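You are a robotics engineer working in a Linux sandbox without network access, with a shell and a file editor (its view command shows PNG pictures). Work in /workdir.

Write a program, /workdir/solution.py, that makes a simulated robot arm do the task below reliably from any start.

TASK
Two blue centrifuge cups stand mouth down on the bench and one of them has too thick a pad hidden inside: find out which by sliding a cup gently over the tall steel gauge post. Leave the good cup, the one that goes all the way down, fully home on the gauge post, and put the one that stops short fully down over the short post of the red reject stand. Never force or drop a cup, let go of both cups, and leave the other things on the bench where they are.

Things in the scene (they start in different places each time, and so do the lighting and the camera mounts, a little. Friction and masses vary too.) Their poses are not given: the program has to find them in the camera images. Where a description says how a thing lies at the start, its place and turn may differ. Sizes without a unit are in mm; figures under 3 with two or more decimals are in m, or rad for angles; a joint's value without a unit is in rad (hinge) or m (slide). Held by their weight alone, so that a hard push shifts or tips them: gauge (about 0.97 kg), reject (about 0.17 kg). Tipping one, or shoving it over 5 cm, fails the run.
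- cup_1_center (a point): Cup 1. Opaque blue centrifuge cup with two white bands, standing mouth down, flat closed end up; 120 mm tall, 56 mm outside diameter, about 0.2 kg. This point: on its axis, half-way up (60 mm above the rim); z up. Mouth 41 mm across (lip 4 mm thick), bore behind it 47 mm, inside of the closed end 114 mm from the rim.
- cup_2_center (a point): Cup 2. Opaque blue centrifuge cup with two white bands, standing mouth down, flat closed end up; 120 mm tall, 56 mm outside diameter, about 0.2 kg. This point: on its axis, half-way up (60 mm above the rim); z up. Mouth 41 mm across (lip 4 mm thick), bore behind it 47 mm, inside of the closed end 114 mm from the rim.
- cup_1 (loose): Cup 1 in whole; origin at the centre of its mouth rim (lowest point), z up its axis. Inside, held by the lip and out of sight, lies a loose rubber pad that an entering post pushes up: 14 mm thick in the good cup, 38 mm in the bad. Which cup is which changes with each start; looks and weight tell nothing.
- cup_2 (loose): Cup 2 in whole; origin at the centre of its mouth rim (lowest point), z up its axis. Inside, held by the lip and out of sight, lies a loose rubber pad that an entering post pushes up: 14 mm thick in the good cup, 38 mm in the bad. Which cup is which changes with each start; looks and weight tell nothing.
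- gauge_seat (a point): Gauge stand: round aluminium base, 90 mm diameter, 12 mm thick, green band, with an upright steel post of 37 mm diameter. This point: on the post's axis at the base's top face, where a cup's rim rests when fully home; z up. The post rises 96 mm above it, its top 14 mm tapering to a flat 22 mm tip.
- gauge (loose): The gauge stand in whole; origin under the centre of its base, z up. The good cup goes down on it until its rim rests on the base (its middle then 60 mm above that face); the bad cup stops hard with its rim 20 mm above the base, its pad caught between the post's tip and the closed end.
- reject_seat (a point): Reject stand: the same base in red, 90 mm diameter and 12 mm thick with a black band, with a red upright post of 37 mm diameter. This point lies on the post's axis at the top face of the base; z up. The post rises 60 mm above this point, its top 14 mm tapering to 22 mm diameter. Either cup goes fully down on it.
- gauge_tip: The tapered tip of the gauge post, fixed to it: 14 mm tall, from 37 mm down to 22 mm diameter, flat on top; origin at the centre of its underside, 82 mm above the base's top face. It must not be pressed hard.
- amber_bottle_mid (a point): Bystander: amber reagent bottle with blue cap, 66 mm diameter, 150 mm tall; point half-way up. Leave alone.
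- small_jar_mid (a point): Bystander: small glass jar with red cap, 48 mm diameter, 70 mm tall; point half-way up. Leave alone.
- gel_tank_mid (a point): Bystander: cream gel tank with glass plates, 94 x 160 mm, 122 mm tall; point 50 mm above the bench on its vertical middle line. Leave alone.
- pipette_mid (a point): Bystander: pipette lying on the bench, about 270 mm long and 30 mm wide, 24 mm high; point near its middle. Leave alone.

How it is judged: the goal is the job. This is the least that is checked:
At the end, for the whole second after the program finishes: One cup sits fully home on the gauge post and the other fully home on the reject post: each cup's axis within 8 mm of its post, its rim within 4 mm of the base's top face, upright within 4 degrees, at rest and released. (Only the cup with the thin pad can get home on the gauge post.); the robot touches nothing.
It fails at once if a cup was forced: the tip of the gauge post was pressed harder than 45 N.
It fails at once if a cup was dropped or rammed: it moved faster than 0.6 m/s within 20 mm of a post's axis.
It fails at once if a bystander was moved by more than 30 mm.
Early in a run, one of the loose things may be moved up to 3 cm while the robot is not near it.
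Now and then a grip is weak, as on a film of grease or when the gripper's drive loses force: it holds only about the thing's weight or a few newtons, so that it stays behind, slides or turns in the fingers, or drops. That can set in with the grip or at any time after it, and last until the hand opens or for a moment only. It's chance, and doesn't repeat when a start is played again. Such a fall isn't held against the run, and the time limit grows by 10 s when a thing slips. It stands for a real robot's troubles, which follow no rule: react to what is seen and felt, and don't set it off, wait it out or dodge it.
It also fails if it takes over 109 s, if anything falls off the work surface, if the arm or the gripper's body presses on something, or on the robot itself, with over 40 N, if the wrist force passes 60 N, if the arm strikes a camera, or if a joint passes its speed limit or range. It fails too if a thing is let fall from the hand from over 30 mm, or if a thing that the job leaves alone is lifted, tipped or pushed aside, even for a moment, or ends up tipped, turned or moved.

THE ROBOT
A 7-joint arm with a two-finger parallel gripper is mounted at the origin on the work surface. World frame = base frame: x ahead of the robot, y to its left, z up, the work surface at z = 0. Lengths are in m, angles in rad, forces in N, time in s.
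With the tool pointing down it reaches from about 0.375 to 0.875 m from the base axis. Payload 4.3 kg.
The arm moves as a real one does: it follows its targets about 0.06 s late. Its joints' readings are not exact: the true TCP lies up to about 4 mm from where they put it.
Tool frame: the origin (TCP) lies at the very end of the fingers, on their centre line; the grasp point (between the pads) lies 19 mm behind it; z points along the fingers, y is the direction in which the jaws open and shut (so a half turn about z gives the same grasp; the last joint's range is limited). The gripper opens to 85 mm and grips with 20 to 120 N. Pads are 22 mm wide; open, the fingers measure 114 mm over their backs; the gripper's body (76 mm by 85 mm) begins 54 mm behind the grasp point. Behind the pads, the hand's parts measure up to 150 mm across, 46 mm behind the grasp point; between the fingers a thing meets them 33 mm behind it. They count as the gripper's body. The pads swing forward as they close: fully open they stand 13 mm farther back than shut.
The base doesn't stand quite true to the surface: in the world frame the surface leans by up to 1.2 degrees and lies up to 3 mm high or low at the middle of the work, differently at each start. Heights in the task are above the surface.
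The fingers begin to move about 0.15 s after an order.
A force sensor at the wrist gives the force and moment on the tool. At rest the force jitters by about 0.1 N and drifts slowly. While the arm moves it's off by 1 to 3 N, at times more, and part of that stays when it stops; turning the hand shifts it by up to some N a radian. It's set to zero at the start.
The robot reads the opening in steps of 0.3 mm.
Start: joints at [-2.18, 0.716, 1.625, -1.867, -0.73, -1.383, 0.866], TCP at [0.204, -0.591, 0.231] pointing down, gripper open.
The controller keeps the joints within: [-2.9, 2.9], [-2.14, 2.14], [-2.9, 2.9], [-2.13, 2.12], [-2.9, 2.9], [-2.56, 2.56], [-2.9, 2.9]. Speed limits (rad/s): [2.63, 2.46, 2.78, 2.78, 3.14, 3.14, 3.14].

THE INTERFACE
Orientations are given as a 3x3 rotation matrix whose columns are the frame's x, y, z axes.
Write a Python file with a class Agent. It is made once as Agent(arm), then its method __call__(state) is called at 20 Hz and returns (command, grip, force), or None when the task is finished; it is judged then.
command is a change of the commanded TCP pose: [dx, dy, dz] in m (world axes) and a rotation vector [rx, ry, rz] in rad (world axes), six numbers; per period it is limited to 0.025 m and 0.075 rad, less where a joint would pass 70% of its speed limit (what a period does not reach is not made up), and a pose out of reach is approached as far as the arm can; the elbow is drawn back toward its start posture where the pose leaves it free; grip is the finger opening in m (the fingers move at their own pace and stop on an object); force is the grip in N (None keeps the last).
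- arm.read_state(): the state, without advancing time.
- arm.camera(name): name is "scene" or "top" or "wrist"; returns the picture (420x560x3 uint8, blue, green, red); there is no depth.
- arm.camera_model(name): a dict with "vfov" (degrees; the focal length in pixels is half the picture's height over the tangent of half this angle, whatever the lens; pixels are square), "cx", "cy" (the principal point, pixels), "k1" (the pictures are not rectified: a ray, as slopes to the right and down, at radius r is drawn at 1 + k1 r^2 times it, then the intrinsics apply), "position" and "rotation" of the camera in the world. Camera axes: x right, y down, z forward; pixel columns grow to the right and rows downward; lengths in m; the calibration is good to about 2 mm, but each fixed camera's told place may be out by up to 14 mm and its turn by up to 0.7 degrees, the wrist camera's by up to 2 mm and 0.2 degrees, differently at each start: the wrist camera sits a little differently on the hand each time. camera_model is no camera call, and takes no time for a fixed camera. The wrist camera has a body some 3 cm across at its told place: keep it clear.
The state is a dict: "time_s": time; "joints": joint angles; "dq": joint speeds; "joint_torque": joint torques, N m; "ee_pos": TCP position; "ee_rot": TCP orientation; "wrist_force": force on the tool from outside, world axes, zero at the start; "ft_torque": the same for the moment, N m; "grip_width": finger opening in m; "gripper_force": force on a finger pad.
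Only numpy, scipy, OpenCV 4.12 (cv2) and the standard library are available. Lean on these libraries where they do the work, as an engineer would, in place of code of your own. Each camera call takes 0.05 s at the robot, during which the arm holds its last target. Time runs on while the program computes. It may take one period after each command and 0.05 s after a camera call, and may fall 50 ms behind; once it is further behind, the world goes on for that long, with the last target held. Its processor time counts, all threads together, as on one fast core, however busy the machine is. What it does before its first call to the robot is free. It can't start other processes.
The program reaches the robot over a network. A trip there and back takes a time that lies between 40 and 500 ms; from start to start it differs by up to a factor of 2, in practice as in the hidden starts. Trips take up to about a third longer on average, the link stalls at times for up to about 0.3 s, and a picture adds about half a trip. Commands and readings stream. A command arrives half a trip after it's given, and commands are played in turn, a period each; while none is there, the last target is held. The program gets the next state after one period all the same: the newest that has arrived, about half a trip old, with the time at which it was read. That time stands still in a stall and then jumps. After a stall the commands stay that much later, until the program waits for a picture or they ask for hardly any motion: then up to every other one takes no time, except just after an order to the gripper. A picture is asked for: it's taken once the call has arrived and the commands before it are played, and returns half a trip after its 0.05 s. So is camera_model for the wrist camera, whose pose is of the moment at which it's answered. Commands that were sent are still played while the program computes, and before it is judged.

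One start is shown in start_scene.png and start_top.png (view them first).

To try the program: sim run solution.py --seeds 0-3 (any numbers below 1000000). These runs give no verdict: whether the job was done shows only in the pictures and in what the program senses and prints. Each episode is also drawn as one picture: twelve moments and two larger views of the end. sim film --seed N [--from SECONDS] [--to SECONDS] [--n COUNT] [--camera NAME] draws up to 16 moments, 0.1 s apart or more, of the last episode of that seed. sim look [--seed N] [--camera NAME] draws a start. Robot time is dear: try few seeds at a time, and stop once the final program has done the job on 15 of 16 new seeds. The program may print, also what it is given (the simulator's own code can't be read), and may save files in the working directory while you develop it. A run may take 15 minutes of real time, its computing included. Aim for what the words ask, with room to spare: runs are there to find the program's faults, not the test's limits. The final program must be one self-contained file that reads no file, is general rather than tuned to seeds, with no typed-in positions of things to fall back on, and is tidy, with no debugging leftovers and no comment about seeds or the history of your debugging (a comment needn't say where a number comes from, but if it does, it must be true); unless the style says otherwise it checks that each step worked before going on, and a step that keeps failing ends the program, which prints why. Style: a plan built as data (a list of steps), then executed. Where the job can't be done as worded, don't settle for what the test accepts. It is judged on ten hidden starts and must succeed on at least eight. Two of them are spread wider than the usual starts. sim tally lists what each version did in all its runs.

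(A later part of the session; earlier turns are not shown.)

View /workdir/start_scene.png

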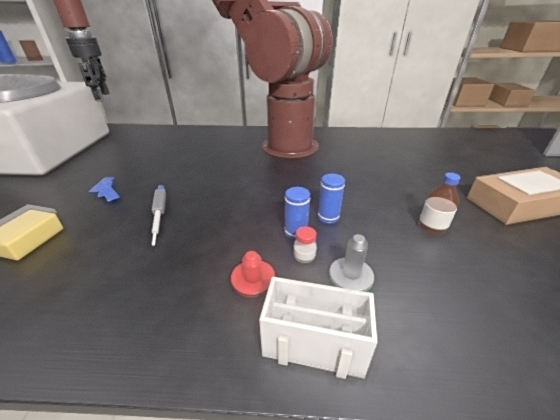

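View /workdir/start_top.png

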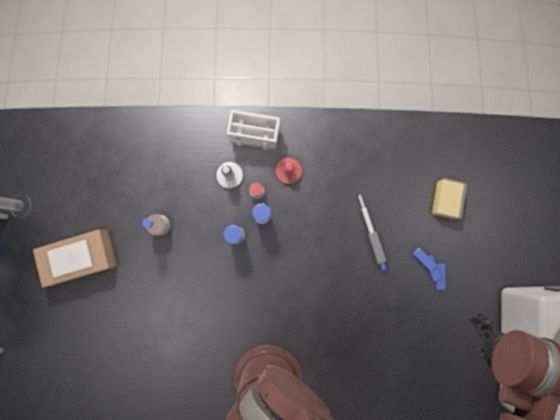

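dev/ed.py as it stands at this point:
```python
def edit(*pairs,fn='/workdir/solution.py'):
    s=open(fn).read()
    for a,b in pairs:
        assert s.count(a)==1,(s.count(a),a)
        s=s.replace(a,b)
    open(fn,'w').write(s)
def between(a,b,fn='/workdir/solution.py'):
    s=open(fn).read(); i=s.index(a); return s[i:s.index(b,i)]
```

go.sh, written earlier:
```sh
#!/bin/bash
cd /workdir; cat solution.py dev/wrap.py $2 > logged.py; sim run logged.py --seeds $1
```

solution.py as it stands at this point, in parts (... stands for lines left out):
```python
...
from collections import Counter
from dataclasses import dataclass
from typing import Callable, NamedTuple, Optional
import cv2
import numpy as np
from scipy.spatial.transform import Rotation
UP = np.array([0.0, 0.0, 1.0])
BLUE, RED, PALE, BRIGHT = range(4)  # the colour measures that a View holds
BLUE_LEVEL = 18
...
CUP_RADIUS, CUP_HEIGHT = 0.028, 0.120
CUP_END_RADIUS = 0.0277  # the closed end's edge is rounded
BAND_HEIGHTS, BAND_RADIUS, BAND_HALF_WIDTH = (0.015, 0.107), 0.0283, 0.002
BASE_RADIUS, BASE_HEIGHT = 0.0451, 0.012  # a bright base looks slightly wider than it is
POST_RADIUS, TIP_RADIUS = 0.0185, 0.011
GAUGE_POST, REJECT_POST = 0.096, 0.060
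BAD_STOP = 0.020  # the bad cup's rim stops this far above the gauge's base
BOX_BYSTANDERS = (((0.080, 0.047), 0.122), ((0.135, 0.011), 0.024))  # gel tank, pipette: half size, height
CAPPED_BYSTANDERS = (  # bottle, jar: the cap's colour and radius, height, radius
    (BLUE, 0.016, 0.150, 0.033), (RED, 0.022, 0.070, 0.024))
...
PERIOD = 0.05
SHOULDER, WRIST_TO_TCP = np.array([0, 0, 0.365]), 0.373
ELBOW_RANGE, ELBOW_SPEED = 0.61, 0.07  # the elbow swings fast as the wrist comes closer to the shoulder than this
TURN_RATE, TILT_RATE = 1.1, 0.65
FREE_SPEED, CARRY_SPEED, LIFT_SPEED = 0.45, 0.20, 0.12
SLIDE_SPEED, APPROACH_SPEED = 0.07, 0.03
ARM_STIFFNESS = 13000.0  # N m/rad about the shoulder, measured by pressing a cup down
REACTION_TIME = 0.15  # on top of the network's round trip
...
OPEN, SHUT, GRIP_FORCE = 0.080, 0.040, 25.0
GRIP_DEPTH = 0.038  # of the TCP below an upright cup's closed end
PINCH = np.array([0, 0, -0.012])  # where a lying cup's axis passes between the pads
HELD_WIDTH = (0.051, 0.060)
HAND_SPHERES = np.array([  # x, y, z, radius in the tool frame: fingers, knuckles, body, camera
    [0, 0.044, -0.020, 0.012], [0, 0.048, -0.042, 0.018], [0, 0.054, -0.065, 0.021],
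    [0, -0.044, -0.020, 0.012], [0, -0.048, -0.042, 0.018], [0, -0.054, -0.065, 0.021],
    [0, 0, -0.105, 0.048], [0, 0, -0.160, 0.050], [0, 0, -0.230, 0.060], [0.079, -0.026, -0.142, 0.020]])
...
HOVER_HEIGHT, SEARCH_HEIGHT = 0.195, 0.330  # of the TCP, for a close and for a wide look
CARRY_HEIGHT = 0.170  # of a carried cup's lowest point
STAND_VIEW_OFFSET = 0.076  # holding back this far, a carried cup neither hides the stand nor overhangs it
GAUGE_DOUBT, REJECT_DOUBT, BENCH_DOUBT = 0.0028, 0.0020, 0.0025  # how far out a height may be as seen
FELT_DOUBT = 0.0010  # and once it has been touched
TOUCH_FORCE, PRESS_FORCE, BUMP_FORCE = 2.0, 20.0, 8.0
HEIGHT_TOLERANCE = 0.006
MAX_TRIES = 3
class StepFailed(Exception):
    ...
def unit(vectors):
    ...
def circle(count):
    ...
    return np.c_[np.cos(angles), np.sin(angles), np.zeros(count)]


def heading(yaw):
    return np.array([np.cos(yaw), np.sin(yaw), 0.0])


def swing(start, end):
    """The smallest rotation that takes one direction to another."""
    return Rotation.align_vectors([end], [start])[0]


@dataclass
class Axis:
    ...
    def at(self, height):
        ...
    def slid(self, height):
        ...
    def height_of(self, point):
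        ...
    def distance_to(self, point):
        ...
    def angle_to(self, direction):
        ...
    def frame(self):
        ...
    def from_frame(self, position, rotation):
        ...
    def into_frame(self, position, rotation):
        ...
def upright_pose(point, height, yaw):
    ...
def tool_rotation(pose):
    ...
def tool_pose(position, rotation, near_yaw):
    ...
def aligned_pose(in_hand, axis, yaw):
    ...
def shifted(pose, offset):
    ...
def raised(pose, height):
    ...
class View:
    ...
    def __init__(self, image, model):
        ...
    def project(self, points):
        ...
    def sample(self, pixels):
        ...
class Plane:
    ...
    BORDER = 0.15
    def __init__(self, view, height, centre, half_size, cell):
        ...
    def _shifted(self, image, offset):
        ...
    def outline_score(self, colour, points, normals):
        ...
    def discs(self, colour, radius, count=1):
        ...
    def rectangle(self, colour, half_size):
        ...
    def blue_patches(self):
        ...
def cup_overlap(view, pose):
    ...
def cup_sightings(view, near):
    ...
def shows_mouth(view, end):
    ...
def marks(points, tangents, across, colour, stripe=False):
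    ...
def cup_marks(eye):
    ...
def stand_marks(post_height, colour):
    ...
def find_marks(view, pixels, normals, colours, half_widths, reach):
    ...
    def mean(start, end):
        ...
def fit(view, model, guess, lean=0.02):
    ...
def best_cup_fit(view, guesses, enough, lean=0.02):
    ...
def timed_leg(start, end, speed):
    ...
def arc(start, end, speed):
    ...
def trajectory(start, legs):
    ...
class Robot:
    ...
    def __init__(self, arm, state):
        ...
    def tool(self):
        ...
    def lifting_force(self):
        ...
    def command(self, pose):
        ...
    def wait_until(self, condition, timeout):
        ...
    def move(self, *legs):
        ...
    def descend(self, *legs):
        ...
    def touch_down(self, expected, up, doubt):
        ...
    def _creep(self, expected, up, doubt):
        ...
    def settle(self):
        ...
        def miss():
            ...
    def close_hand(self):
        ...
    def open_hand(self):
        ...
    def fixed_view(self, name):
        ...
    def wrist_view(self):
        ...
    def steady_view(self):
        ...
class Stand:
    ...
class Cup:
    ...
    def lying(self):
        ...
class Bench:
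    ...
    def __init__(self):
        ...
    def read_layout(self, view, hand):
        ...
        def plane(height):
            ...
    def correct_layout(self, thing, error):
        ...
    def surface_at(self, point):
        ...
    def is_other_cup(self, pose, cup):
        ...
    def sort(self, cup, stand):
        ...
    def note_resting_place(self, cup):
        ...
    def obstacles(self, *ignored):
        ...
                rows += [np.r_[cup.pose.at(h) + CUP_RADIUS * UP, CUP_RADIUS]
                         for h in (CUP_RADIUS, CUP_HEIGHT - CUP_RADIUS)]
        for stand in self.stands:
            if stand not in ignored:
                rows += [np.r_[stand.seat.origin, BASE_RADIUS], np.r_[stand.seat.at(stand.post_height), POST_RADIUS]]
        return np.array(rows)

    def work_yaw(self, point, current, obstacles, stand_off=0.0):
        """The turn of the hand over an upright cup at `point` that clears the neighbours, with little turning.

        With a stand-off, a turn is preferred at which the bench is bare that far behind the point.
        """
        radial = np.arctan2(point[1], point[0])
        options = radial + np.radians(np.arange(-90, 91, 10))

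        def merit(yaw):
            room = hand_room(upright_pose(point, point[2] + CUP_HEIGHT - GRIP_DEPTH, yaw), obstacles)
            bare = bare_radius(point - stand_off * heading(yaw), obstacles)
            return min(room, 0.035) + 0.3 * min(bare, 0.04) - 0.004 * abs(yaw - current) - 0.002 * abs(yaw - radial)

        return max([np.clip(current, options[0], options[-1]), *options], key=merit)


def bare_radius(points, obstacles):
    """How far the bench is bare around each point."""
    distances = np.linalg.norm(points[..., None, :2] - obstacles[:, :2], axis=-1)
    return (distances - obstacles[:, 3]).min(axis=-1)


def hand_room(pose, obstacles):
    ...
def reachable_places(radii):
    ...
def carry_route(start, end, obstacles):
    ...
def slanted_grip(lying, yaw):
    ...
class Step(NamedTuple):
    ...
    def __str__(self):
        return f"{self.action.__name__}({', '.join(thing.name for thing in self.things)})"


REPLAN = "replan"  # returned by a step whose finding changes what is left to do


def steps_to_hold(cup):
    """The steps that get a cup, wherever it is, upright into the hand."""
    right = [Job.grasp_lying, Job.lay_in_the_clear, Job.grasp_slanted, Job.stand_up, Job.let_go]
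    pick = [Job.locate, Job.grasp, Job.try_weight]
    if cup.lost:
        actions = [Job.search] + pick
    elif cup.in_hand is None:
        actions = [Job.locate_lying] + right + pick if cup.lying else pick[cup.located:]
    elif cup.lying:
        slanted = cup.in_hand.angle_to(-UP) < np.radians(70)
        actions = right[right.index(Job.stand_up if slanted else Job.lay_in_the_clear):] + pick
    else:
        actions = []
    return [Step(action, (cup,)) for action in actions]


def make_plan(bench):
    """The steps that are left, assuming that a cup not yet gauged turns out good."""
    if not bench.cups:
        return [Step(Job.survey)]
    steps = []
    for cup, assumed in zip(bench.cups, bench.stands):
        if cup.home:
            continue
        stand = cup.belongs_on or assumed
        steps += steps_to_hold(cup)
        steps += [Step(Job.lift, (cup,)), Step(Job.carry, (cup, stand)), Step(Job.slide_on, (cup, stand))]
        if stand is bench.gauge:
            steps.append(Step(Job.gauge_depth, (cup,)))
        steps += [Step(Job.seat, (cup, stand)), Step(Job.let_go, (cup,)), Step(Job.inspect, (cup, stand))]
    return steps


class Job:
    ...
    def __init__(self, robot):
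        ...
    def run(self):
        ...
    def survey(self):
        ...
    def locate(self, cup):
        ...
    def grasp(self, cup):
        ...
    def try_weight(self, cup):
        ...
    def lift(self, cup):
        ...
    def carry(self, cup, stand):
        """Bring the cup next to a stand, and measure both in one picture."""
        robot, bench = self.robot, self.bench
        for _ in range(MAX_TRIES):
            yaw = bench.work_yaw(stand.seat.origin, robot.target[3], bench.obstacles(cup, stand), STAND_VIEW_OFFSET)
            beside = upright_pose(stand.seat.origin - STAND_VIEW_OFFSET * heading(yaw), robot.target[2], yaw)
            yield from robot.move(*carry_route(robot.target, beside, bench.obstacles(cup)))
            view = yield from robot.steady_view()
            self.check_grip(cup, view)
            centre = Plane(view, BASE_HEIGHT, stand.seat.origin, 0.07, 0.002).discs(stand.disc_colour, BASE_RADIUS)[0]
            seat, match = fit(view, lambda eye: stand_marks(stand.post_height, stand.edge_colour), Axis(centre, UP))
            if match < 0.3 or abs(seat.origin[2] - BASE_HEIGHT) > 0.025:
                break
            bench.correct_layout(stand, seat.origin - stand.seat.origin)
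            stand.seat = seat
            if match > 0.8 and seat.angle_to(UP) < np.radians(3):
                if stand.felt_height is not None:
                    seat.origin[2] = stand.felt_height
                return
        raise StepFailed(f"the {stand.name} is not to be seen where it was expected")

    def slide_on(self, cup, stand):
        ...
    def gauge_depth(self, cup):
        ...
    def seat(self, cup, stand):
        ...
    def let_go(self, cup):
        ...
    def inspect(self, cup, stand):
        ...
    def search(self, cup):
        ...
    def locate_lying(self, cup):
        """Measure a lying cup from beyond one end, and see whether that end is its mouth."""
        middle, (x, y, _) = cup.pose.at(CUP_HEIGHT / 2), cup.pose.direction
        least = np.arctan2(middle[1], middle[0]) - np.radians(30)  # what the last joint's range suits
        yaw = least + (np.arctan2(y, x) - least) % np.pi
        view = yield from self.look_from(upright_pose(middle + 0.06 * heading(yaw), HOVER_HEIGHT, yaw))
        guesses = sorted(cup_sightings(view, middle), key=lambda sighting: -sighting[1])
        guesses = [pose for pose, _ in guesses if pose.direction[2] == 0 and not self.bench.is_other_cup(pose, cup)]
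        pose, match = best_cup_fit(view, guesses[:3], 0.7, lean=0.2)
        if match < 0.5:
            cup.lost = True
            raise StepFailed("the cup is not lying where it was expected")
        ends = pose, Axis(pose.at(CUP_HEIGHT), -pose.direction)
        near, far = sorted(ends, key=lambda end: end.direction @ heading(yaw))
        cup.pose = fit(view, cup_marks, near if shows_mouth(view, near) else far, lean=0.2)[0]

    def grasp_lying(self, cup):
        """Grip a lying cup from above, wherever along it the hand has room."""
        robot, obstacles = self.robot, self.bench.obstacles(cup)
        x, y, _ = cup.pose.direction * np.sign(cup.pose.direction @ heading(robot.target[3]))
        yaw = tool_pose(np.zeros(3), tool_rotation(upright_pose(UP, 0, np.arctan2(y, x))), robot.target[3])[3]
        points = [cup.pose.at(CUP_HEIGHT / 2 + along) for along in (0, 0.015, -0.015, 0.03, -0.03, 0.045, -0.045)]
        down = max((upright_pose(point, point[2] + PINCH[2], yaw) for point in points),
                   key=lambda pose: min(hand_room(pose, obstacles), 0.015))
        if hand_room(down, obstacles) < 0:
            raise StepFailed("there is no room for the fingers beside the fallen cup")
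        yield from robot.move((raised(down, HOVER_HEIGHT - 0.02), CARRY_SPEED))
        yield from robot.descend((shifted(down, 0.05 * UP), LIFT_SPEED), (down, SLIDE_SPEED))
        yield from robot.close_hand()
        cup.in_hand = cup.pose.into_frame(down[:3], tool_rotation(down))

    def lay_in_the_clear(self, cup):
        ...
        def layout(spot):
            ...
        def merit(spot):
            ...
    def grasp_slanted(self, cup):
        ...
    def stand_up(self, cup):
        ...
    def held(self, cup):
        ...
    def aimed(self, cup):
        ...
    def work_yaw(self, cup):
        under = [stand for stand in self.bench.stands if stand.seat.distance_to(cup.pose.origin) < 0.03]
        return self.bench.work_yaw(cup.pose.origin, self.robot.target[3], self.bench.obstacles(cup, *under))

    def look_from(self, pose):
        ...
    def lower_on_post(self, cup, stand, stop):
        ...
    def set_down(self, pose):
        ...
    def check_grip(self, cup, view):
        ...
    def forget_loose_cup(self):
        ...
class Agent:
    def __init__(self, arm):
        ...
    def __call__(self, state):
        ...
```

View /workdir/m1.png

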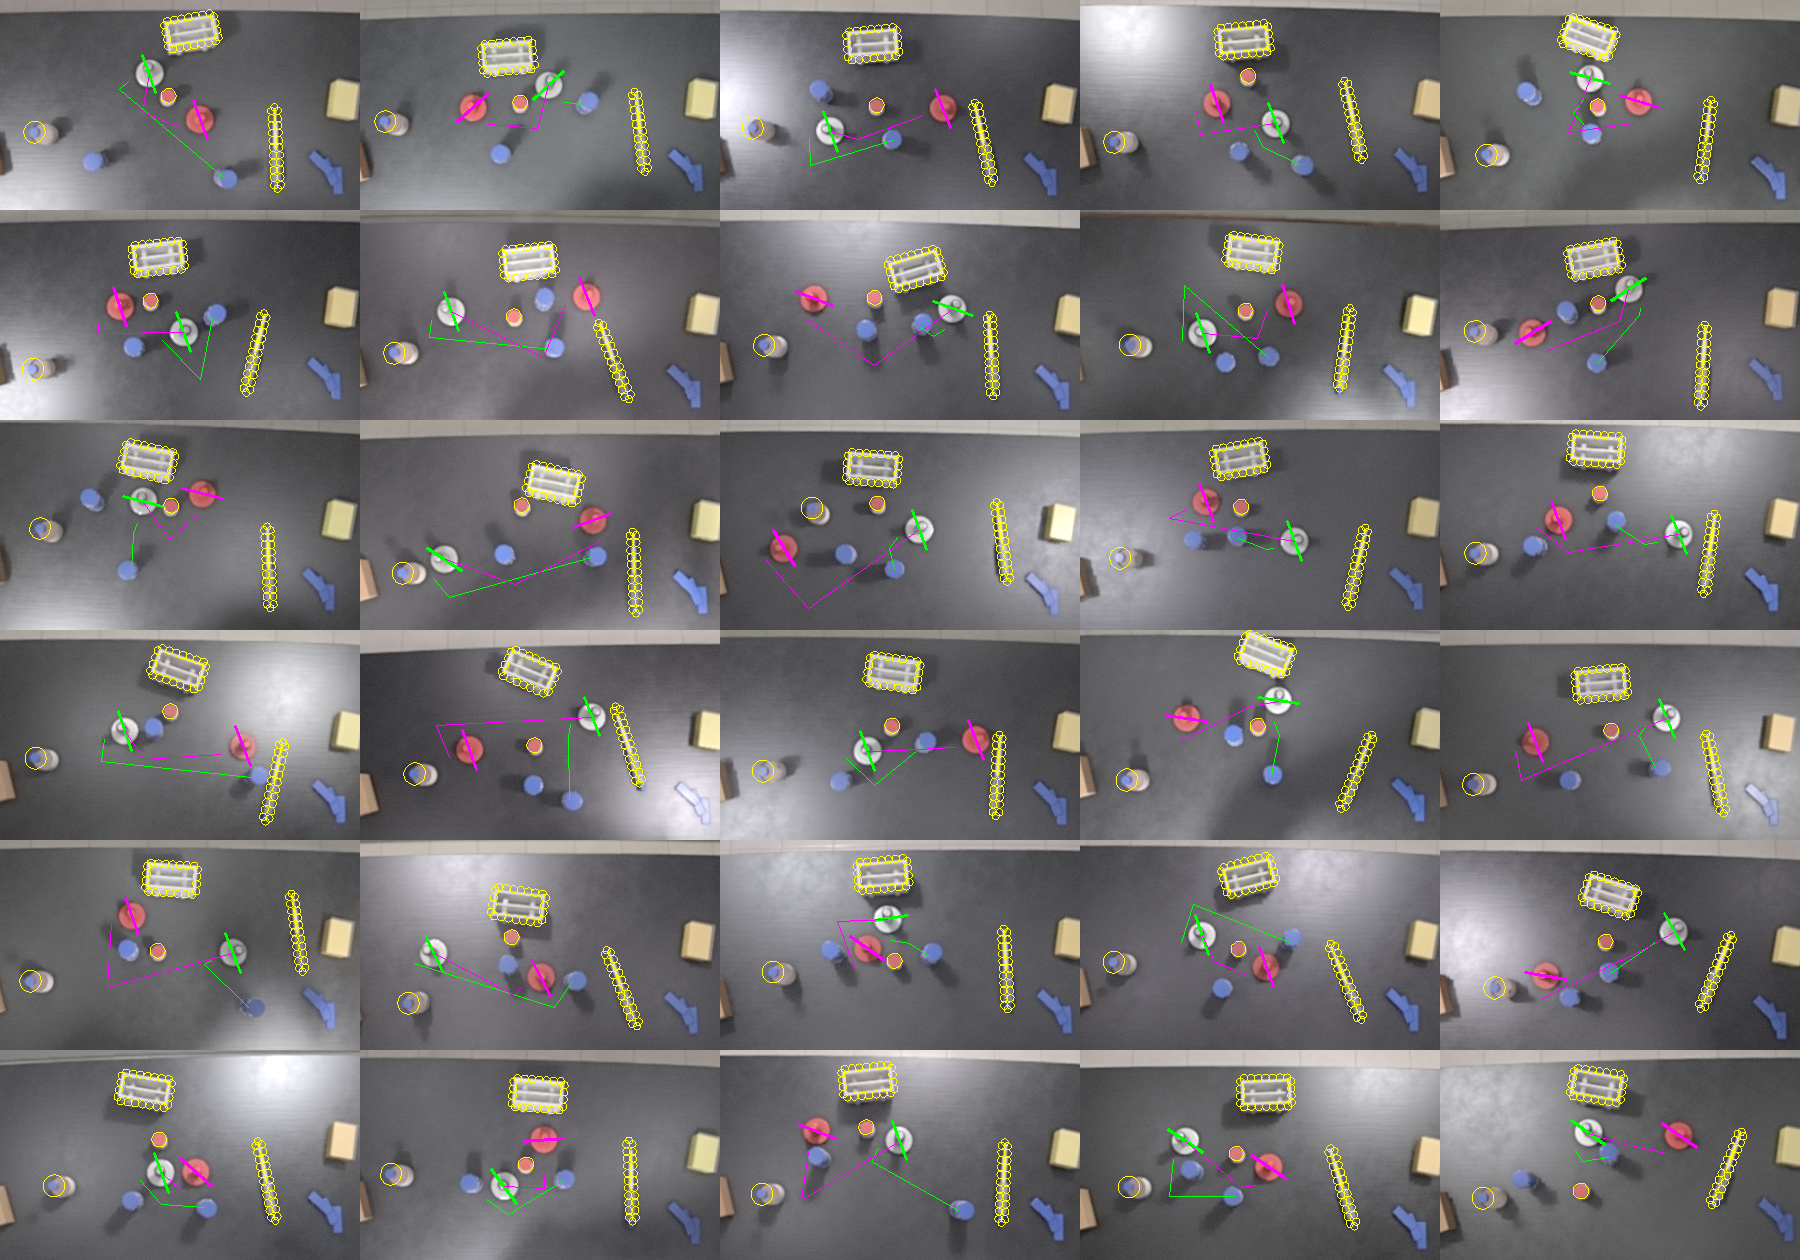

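```bash
cd /workdir/dev; python3 - <<'E'
from ed import *
edit(
(between("    def work_yaw(self, point, current","def bare_radius"),
'''
def clear_yaw(point, start, obstacles, stand_off=0.0):
    """The turn of the hand over an upright cup at `point` that clears the neighbours and is quick to reach.

    With a stand-off the hand first stops that far behind the point, preferably over bare bench.
    """
    radial = np.arctan2(point[1], point[0])
    options = radial + np.radians(np.arange(-90, 91, 10))

    def merit(yaw):
        stop = point - stand_off * heading(yaw)
        room = hand_room(upright_pose(point, point[2] + CUP_HEIGHT - GRIP_DEPTH, yaw), obstacles)
        effort = 2 * abs(yaw - start[3]) + abs(yaw - radial) + 40 * np.linalg.norm(stop[:2] - start[:2])
        return min(room, 0.035) + 0.3 * min(bare_radius(stop, obstacles), 0.04) - 0.002 * effort

    return max([np.clip(start[3], options[0], options[-1]), *options], key=merit)


'''),
("bench.work_yaw(stand.seat.origin, robot.target[3],","clear_yaw(stand.seat.origin, robot.target,"),
("self.bench.work_yaw(cup.pose.origin, self.robot.target[3],","clear_yaw(cup.pose.origin, self.robot.target,"),
('''        x, y, _ = cup.pose.direction * np.sign(cup.pose.direction @ heading(robot.target[3]))
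        yaw = tool_pose(np.zeros(3), tool_rotation(upright_pose(UP, 0, np.arctan2(y, x))), robot.target[3])[3]
''','''        yaw = yaw_along(cup.pose.direction, robot.target[3] - np.pi / 2)
'''),
('''        middle, (x, y, _) = cup.pose.at(CUP_HEIGHT / 2), cup.pose.direction
        least = np.arctan2(middle[1], middle[0]) - np.radians(30)  # what the last joint's range suits
        yaw = least + (np.arctan2(y, x) - least) % np.pi
''','''        middle = cup.pose.at(CUP_HEIGHT / 2)
        yaw = yaw_along(cup.pose.direction, np.arctan2(middle[1], middle[0]) - np.radians(30))
'''),
("def swing(start, end):",'''def yaw_along(line, least):
    """The heading along a line, one way or the other, that is within half a turn above `least`."""
    return least + (np.arctan2(line[1], line[0]) - least) % np.pi


def swing(start, end):'''),
)
E
./go.sh 6-8 dev/i1.py
```

```text
seed 6: ran (5.66 s, 0.28 s of it while the program computed)
  peaks (forces smoothed over 0.04 s; joint_speed as a share of its limit): {'wrist_N': 2.06, 'joint_speed': 0.49}
  printed:
      0.0 survey      Fz   0.0..  0.0 Fxy  0.0 | 
      0.1 locate      Fz  -1.5..  1.6 Fxy  1.9 | [ 503.6 -109.7    1.6][ 0.7 -0.2]q0.97
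    Traceback (most recent call last):
      File "/workdir/logged.py", line 1104, in __call__
        try: c=super().__call__(st)
               ~~~~~~~~~~~~~~~~^^^^
      File "/workdir/logged.py", line 1061, in __call__
        return next(self.commands, None)
      File "/workdir/logged.py", line 775, in run
        plan = make_plan(self.bench)
      File "/workdir/logged.py", line 745, in make_plan
        steps += steps_to_hold(cup)
                 ~~~~~~~~~~~~~^^^^^
      File "/workdir/logged.py", line 727, in steps_to_hold
        actions = [Job.locate_lying] + right + pick if cup.lying else pick[cup.located:]
                                                                      ~~~~^^^^^^^^^^^^^^
    TypeError: slice indices must be integers or None or have an __index__ method
    
    /workdir/dev/runs/9287944187.pkl
seed 7: ran (5.42 s, 0.26 s of it while the program computed)
  peaks (forces smoothed over 0.04 s; joint_speed as a share of its limit): {'wrist_N': 2.12, 'joint_speed': 0.29}
  printed:
      0.0 survey      Fz   0.0..  0.0 Fxy  0.0 | 
      0.1 locate      Fz  -1.3..  1.7 Fxy  2.7 | [ 572.  -109.2   -3.3][-0.4 -0.6]q0.97
    Traceback (most recent call last):
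      File "/workdir/logged.py", line 1104, in __call__
        try: c=super().__call__(st)
               ~~~~~~~~~~~~~~~~^^^^
      File "/workdir/logged.py", line 1061, in __call__
        return next(self.commands, None)
      File "/workdir/logged.py", line 775, in run
        plan = make_plan(self.bench)
      File "/workdir/logged.py", line 745, in make_plan
        steps += steps_to_hold(cup)
                 ~~~~~~~~~~~~~^^^^^
      File "/workdir/logged.py", line 727, in steps_to_hold
        actions = [Job.locate_lying] + right + pick if cup.lying else pick[cup.located:]
                                                                      ~~~~^^^^^^^^^^^^^^
    TypeError: slice indices must be integers or None or have an __index__ method
    
    /workdir/dev/runs/9287496712.pkl
seed 8: ran (5.48 s, 0.26 s of it while the program computed)
  peaks (forces smoothed over 0.04 s; joint_speed as a share of its limit): {'wrist_N': 2.25, 'joint_speed': 0.49}
  printed:
      0.0 survey      Fz   0.0..  0.0 Fxy  0.0 | 
      0.1 locate      Fz  -0.8..  0.9 Fxy  2.2 | [468.3 -96.1  -3.1][0.4 0.4]q0.97
    Traceback (most recent call last):
      File "/workdir/logged.py", line 1104, in __call__
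        try: c=super().__call__(st)
               ~~~~~~~~~~~~~~~~^^^^
      File "/workdir/logged.py", line 1061, in __call__
        return next(self.commands, None)
      File "/workdir/logged.py", line 775, in run
        plan = make_plan(self.bench)
      File "/workdir/logged.py", line 745, in make_plan
        steps += steps_to_hold(cup)
                 ~~~~~~~~~~~~~^^^^^
      File "/workdir/logged.py", line 727, in steps_to_hold
        actions = [Job.locate_lying] + right + pick if cup.lying else pick[cup.located:]
                                                                      ~~~~^^^^^^^^^^^^^^
    TypeError: slice indices must be integers or None or have an __index__ method
    
    /workdir/dev/runs/9287315530.pkl
seed 6 drawn, picture: /workdir/pics/film_17_6.png
seed 7 drawn, picture: /workdir/pics/film_17_7.png
seed 8 drawn, picture: /workdir/pics/film_17_8.png
3 run
```

```bash
cd /workdir/dev; python3 - <<'E'
from ed import *
edit((between("def steps_to_hold","def make_plan"),
'''def steps_to_hold(cup):
    """The steps that get a cup, wherever it is, upright into the hand."""
    pick = [Job.locate, Job.grasp, Job.try_weight]
    right = [Job.locate_lying, Job.grasp_lying, Job.lay_in_the_clear, Job.grasp_slanted, Job.stand_up, Job.let_go]
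    if cup.lost:
        actions = [Job.search] + pick
    elif cup.in_hand is None and cup.lying:
        actions = right + pick
    elif cup.in_hand is None:
        actions = pick[1:] if cup.located else pick
    elif cup.lying:
        slanted = cup.in_hand.angle_to(-UP) < np.radians(70)
        actions = right[right.index(Job.stand_up if slanted else Job.lay_in_the_clear):] + pick
    else:
        actions = []
    return [Step(action, (cup,)) for action in actions]


'''))
E
./go.sh 6 dev/i1.py
```

```text
seed 6: ran (97.65 s, 0.36 s of it while the program computed)
  peaks (forces smoothed over 0.04 s; joint_speed as a share of its limit): {'wrist_N': 17.74, 'joint_speed': 0.57}
  printed:
      0.0 survey      Fz   0.0..  0.0 Fxy  0.0 | 
      0.1 locate      Fz  -0.9..  1.3 Fxy  2.0 | [ 503.6 -109.7    1.5][ 0.7 -0.2]q0.97
    /workdir/dev/runs/9328073483.pkl
      4.2 grasp       Fz  -0.6..  1.1 Fxy  1.5 | hand[-0.6  0.  81.7][-0.1  0.1]q0.83
      6.7 try_weight  Fz  -2.3.. 11.9 Fxy  3.0 | hand[-0.4 -0.3 81.9][-0.   0.3]q0.83
      7.7 lift        Fz  -2.7.. -1.3 Fxy  1.0 | 
    INJECT at 10.7
      9.8 carry       Fz  -3.2..  1.0 Fxy  1.6 | 
    At 11.6 s carry(first cup, gauge) failed: the cup slipped out of the fingers. Planning again.
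     11.6 search      Fz  -1.7..  2.2 Fxy  2.4 | 
     14.4 locate_lying Fz  -1.1..  1.9 Fxy  3.1 | [582.4  60.1  29.1][48.1 31.2]q0.86 mouth[92.7 91.2] [582.5  60.2  29.2][48.1 31.2]q0.94
     17.1 grasp_lying Fz  -0.7..  6.7 Fxy  3.2 | 
     31.2 let_go      Fz  -2.0..  1.1 Fxy  1.4 | 
     20.8 lay_in_the_clear Fz  -3.3.. 19.4 Fxy  5.5 | 
     31.6 grasp_slanted Fz  -0.5..  1.1 Fxy  1.6 | 
     35.1 stand_up    Fz  -3.2..  9.9 Fxy  2.4 | hand[-73.   -0.3  56.8][40.4 -0.2]q0.92 PUSH=12.1 err=0.2
     45.0 let_go      Fz  -2.3..  0.1 Fxy  0.6 | 
     45.5 locate      Fz  -1.1..  0.7 Fxy  1.3 | [469.7  48.1   3. ][0.7 0.1]q0.97
     50.4 grasp       Fz  -0.7..  1.3 Fxy  2.4 | hand[ 1.  -0.4 82.1][-0.2  0.2]q0.89
     52.9 try_weight  Fz  -2.2.. 21.4 Fxy  3.5 | hand[ 1.  -0.3 82.2][-0.2  0.1]q0.89
     53.8 lift        Fz  -3.0.. -1.1 Fxy  1.2 | 
     56.0 carry       Fz  -3.0.. -1.0 Fxy  2.4 | hand[ 1.  -0.3 82.4][-0.2  0.1]q0.87 [609.5 226.8  14.9][0.6 0. ]q1.00
     58.9 slide_on    Fz  -2.7.. -1.0 Fxy  2.3 | hand[ 0.9 -0.5 82.3][-0.2  0.1]q0.71
     61.6 gauge_depth Fz  -2.1.. -1.1 Fxy  1.2 | PUSH=0.0 err=-5.6 hand[ 1.1  0.1 82.5][-0.3 -0.1]q0.76
     68.2 seat        Fz  -1.9.. 14.5 Fxy  4.1 | PUSH=15.8 err=-0.7
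     72.5 let_go      Fz  -1.9..  0.5 Fxy  0.7 | 
     72.9 locate      Fz  -1.2..  0.8 Fxy  1.6 | [610.4 225.6  13.4][0.2 0.1]q0.76
     72.9 inspect     Fz  -1.2..  0.8 Fxy  1.6 | [610.4 225.6  13.4][0.2 0.1]q0.76
     75.3 locate      Fz  -1.3..  0.6 Fxy  3.2 | [659.8 -80.7   1.3][0.8 0.2]q0.96
     78.2 grasp       Fz  -0.7..  1.5 Fxy  1.3 | hand[-2.2 -0.4 83.7][0.1 0.1]q0.86
     80.7 try_weight  Fz  -2.5.. 13.6 Fxy  3.2 | hand[-2.3 -0.2 83.8][ 0.1 -0. ]q0.84
     81.7 lift        Fz  -3.0.. -1.5 Fxy  1.4 | 
     83.8 carry       Fz  -3.1.. -1.4 Fxy  2.2 | hand[-2.4 -0.4 83.8][0.1 0.2]q0.77 [ 680.3 -225.9   10.8][ 1.  -0.3]q0.99
     86.7 slide_on    Fz  -2.9.. -1.1 Fxy  2.0 | hand[-2.2 -0.3 84.1][0.  0.2]q0.82
     89.7 seat        Fz  -2.0.. 12.5 Fxy  3.4 | PUSH=14.1 err=0.9
     93.1 let_go      Fz   0.0.. 12.6 Fxy  3.6 | 
     93.6 locate      Fz  -1.0..  0.8 Fxy  1.1 | [ 680.2 -226.5   12.1][ 0.9 -0.1]q0.99
     93.6 inspect     Fz  -1.0..  0.8 Fxy  1.1 | [ 680.2 -226.5   12.1][ 0.9 -0.1]q0.99
    Done: the good cup is home on the gauge and the bad cup on the reject stand.
seed 6 drawn, picture: /workdir/pics/film_18_6.png
1 run
```

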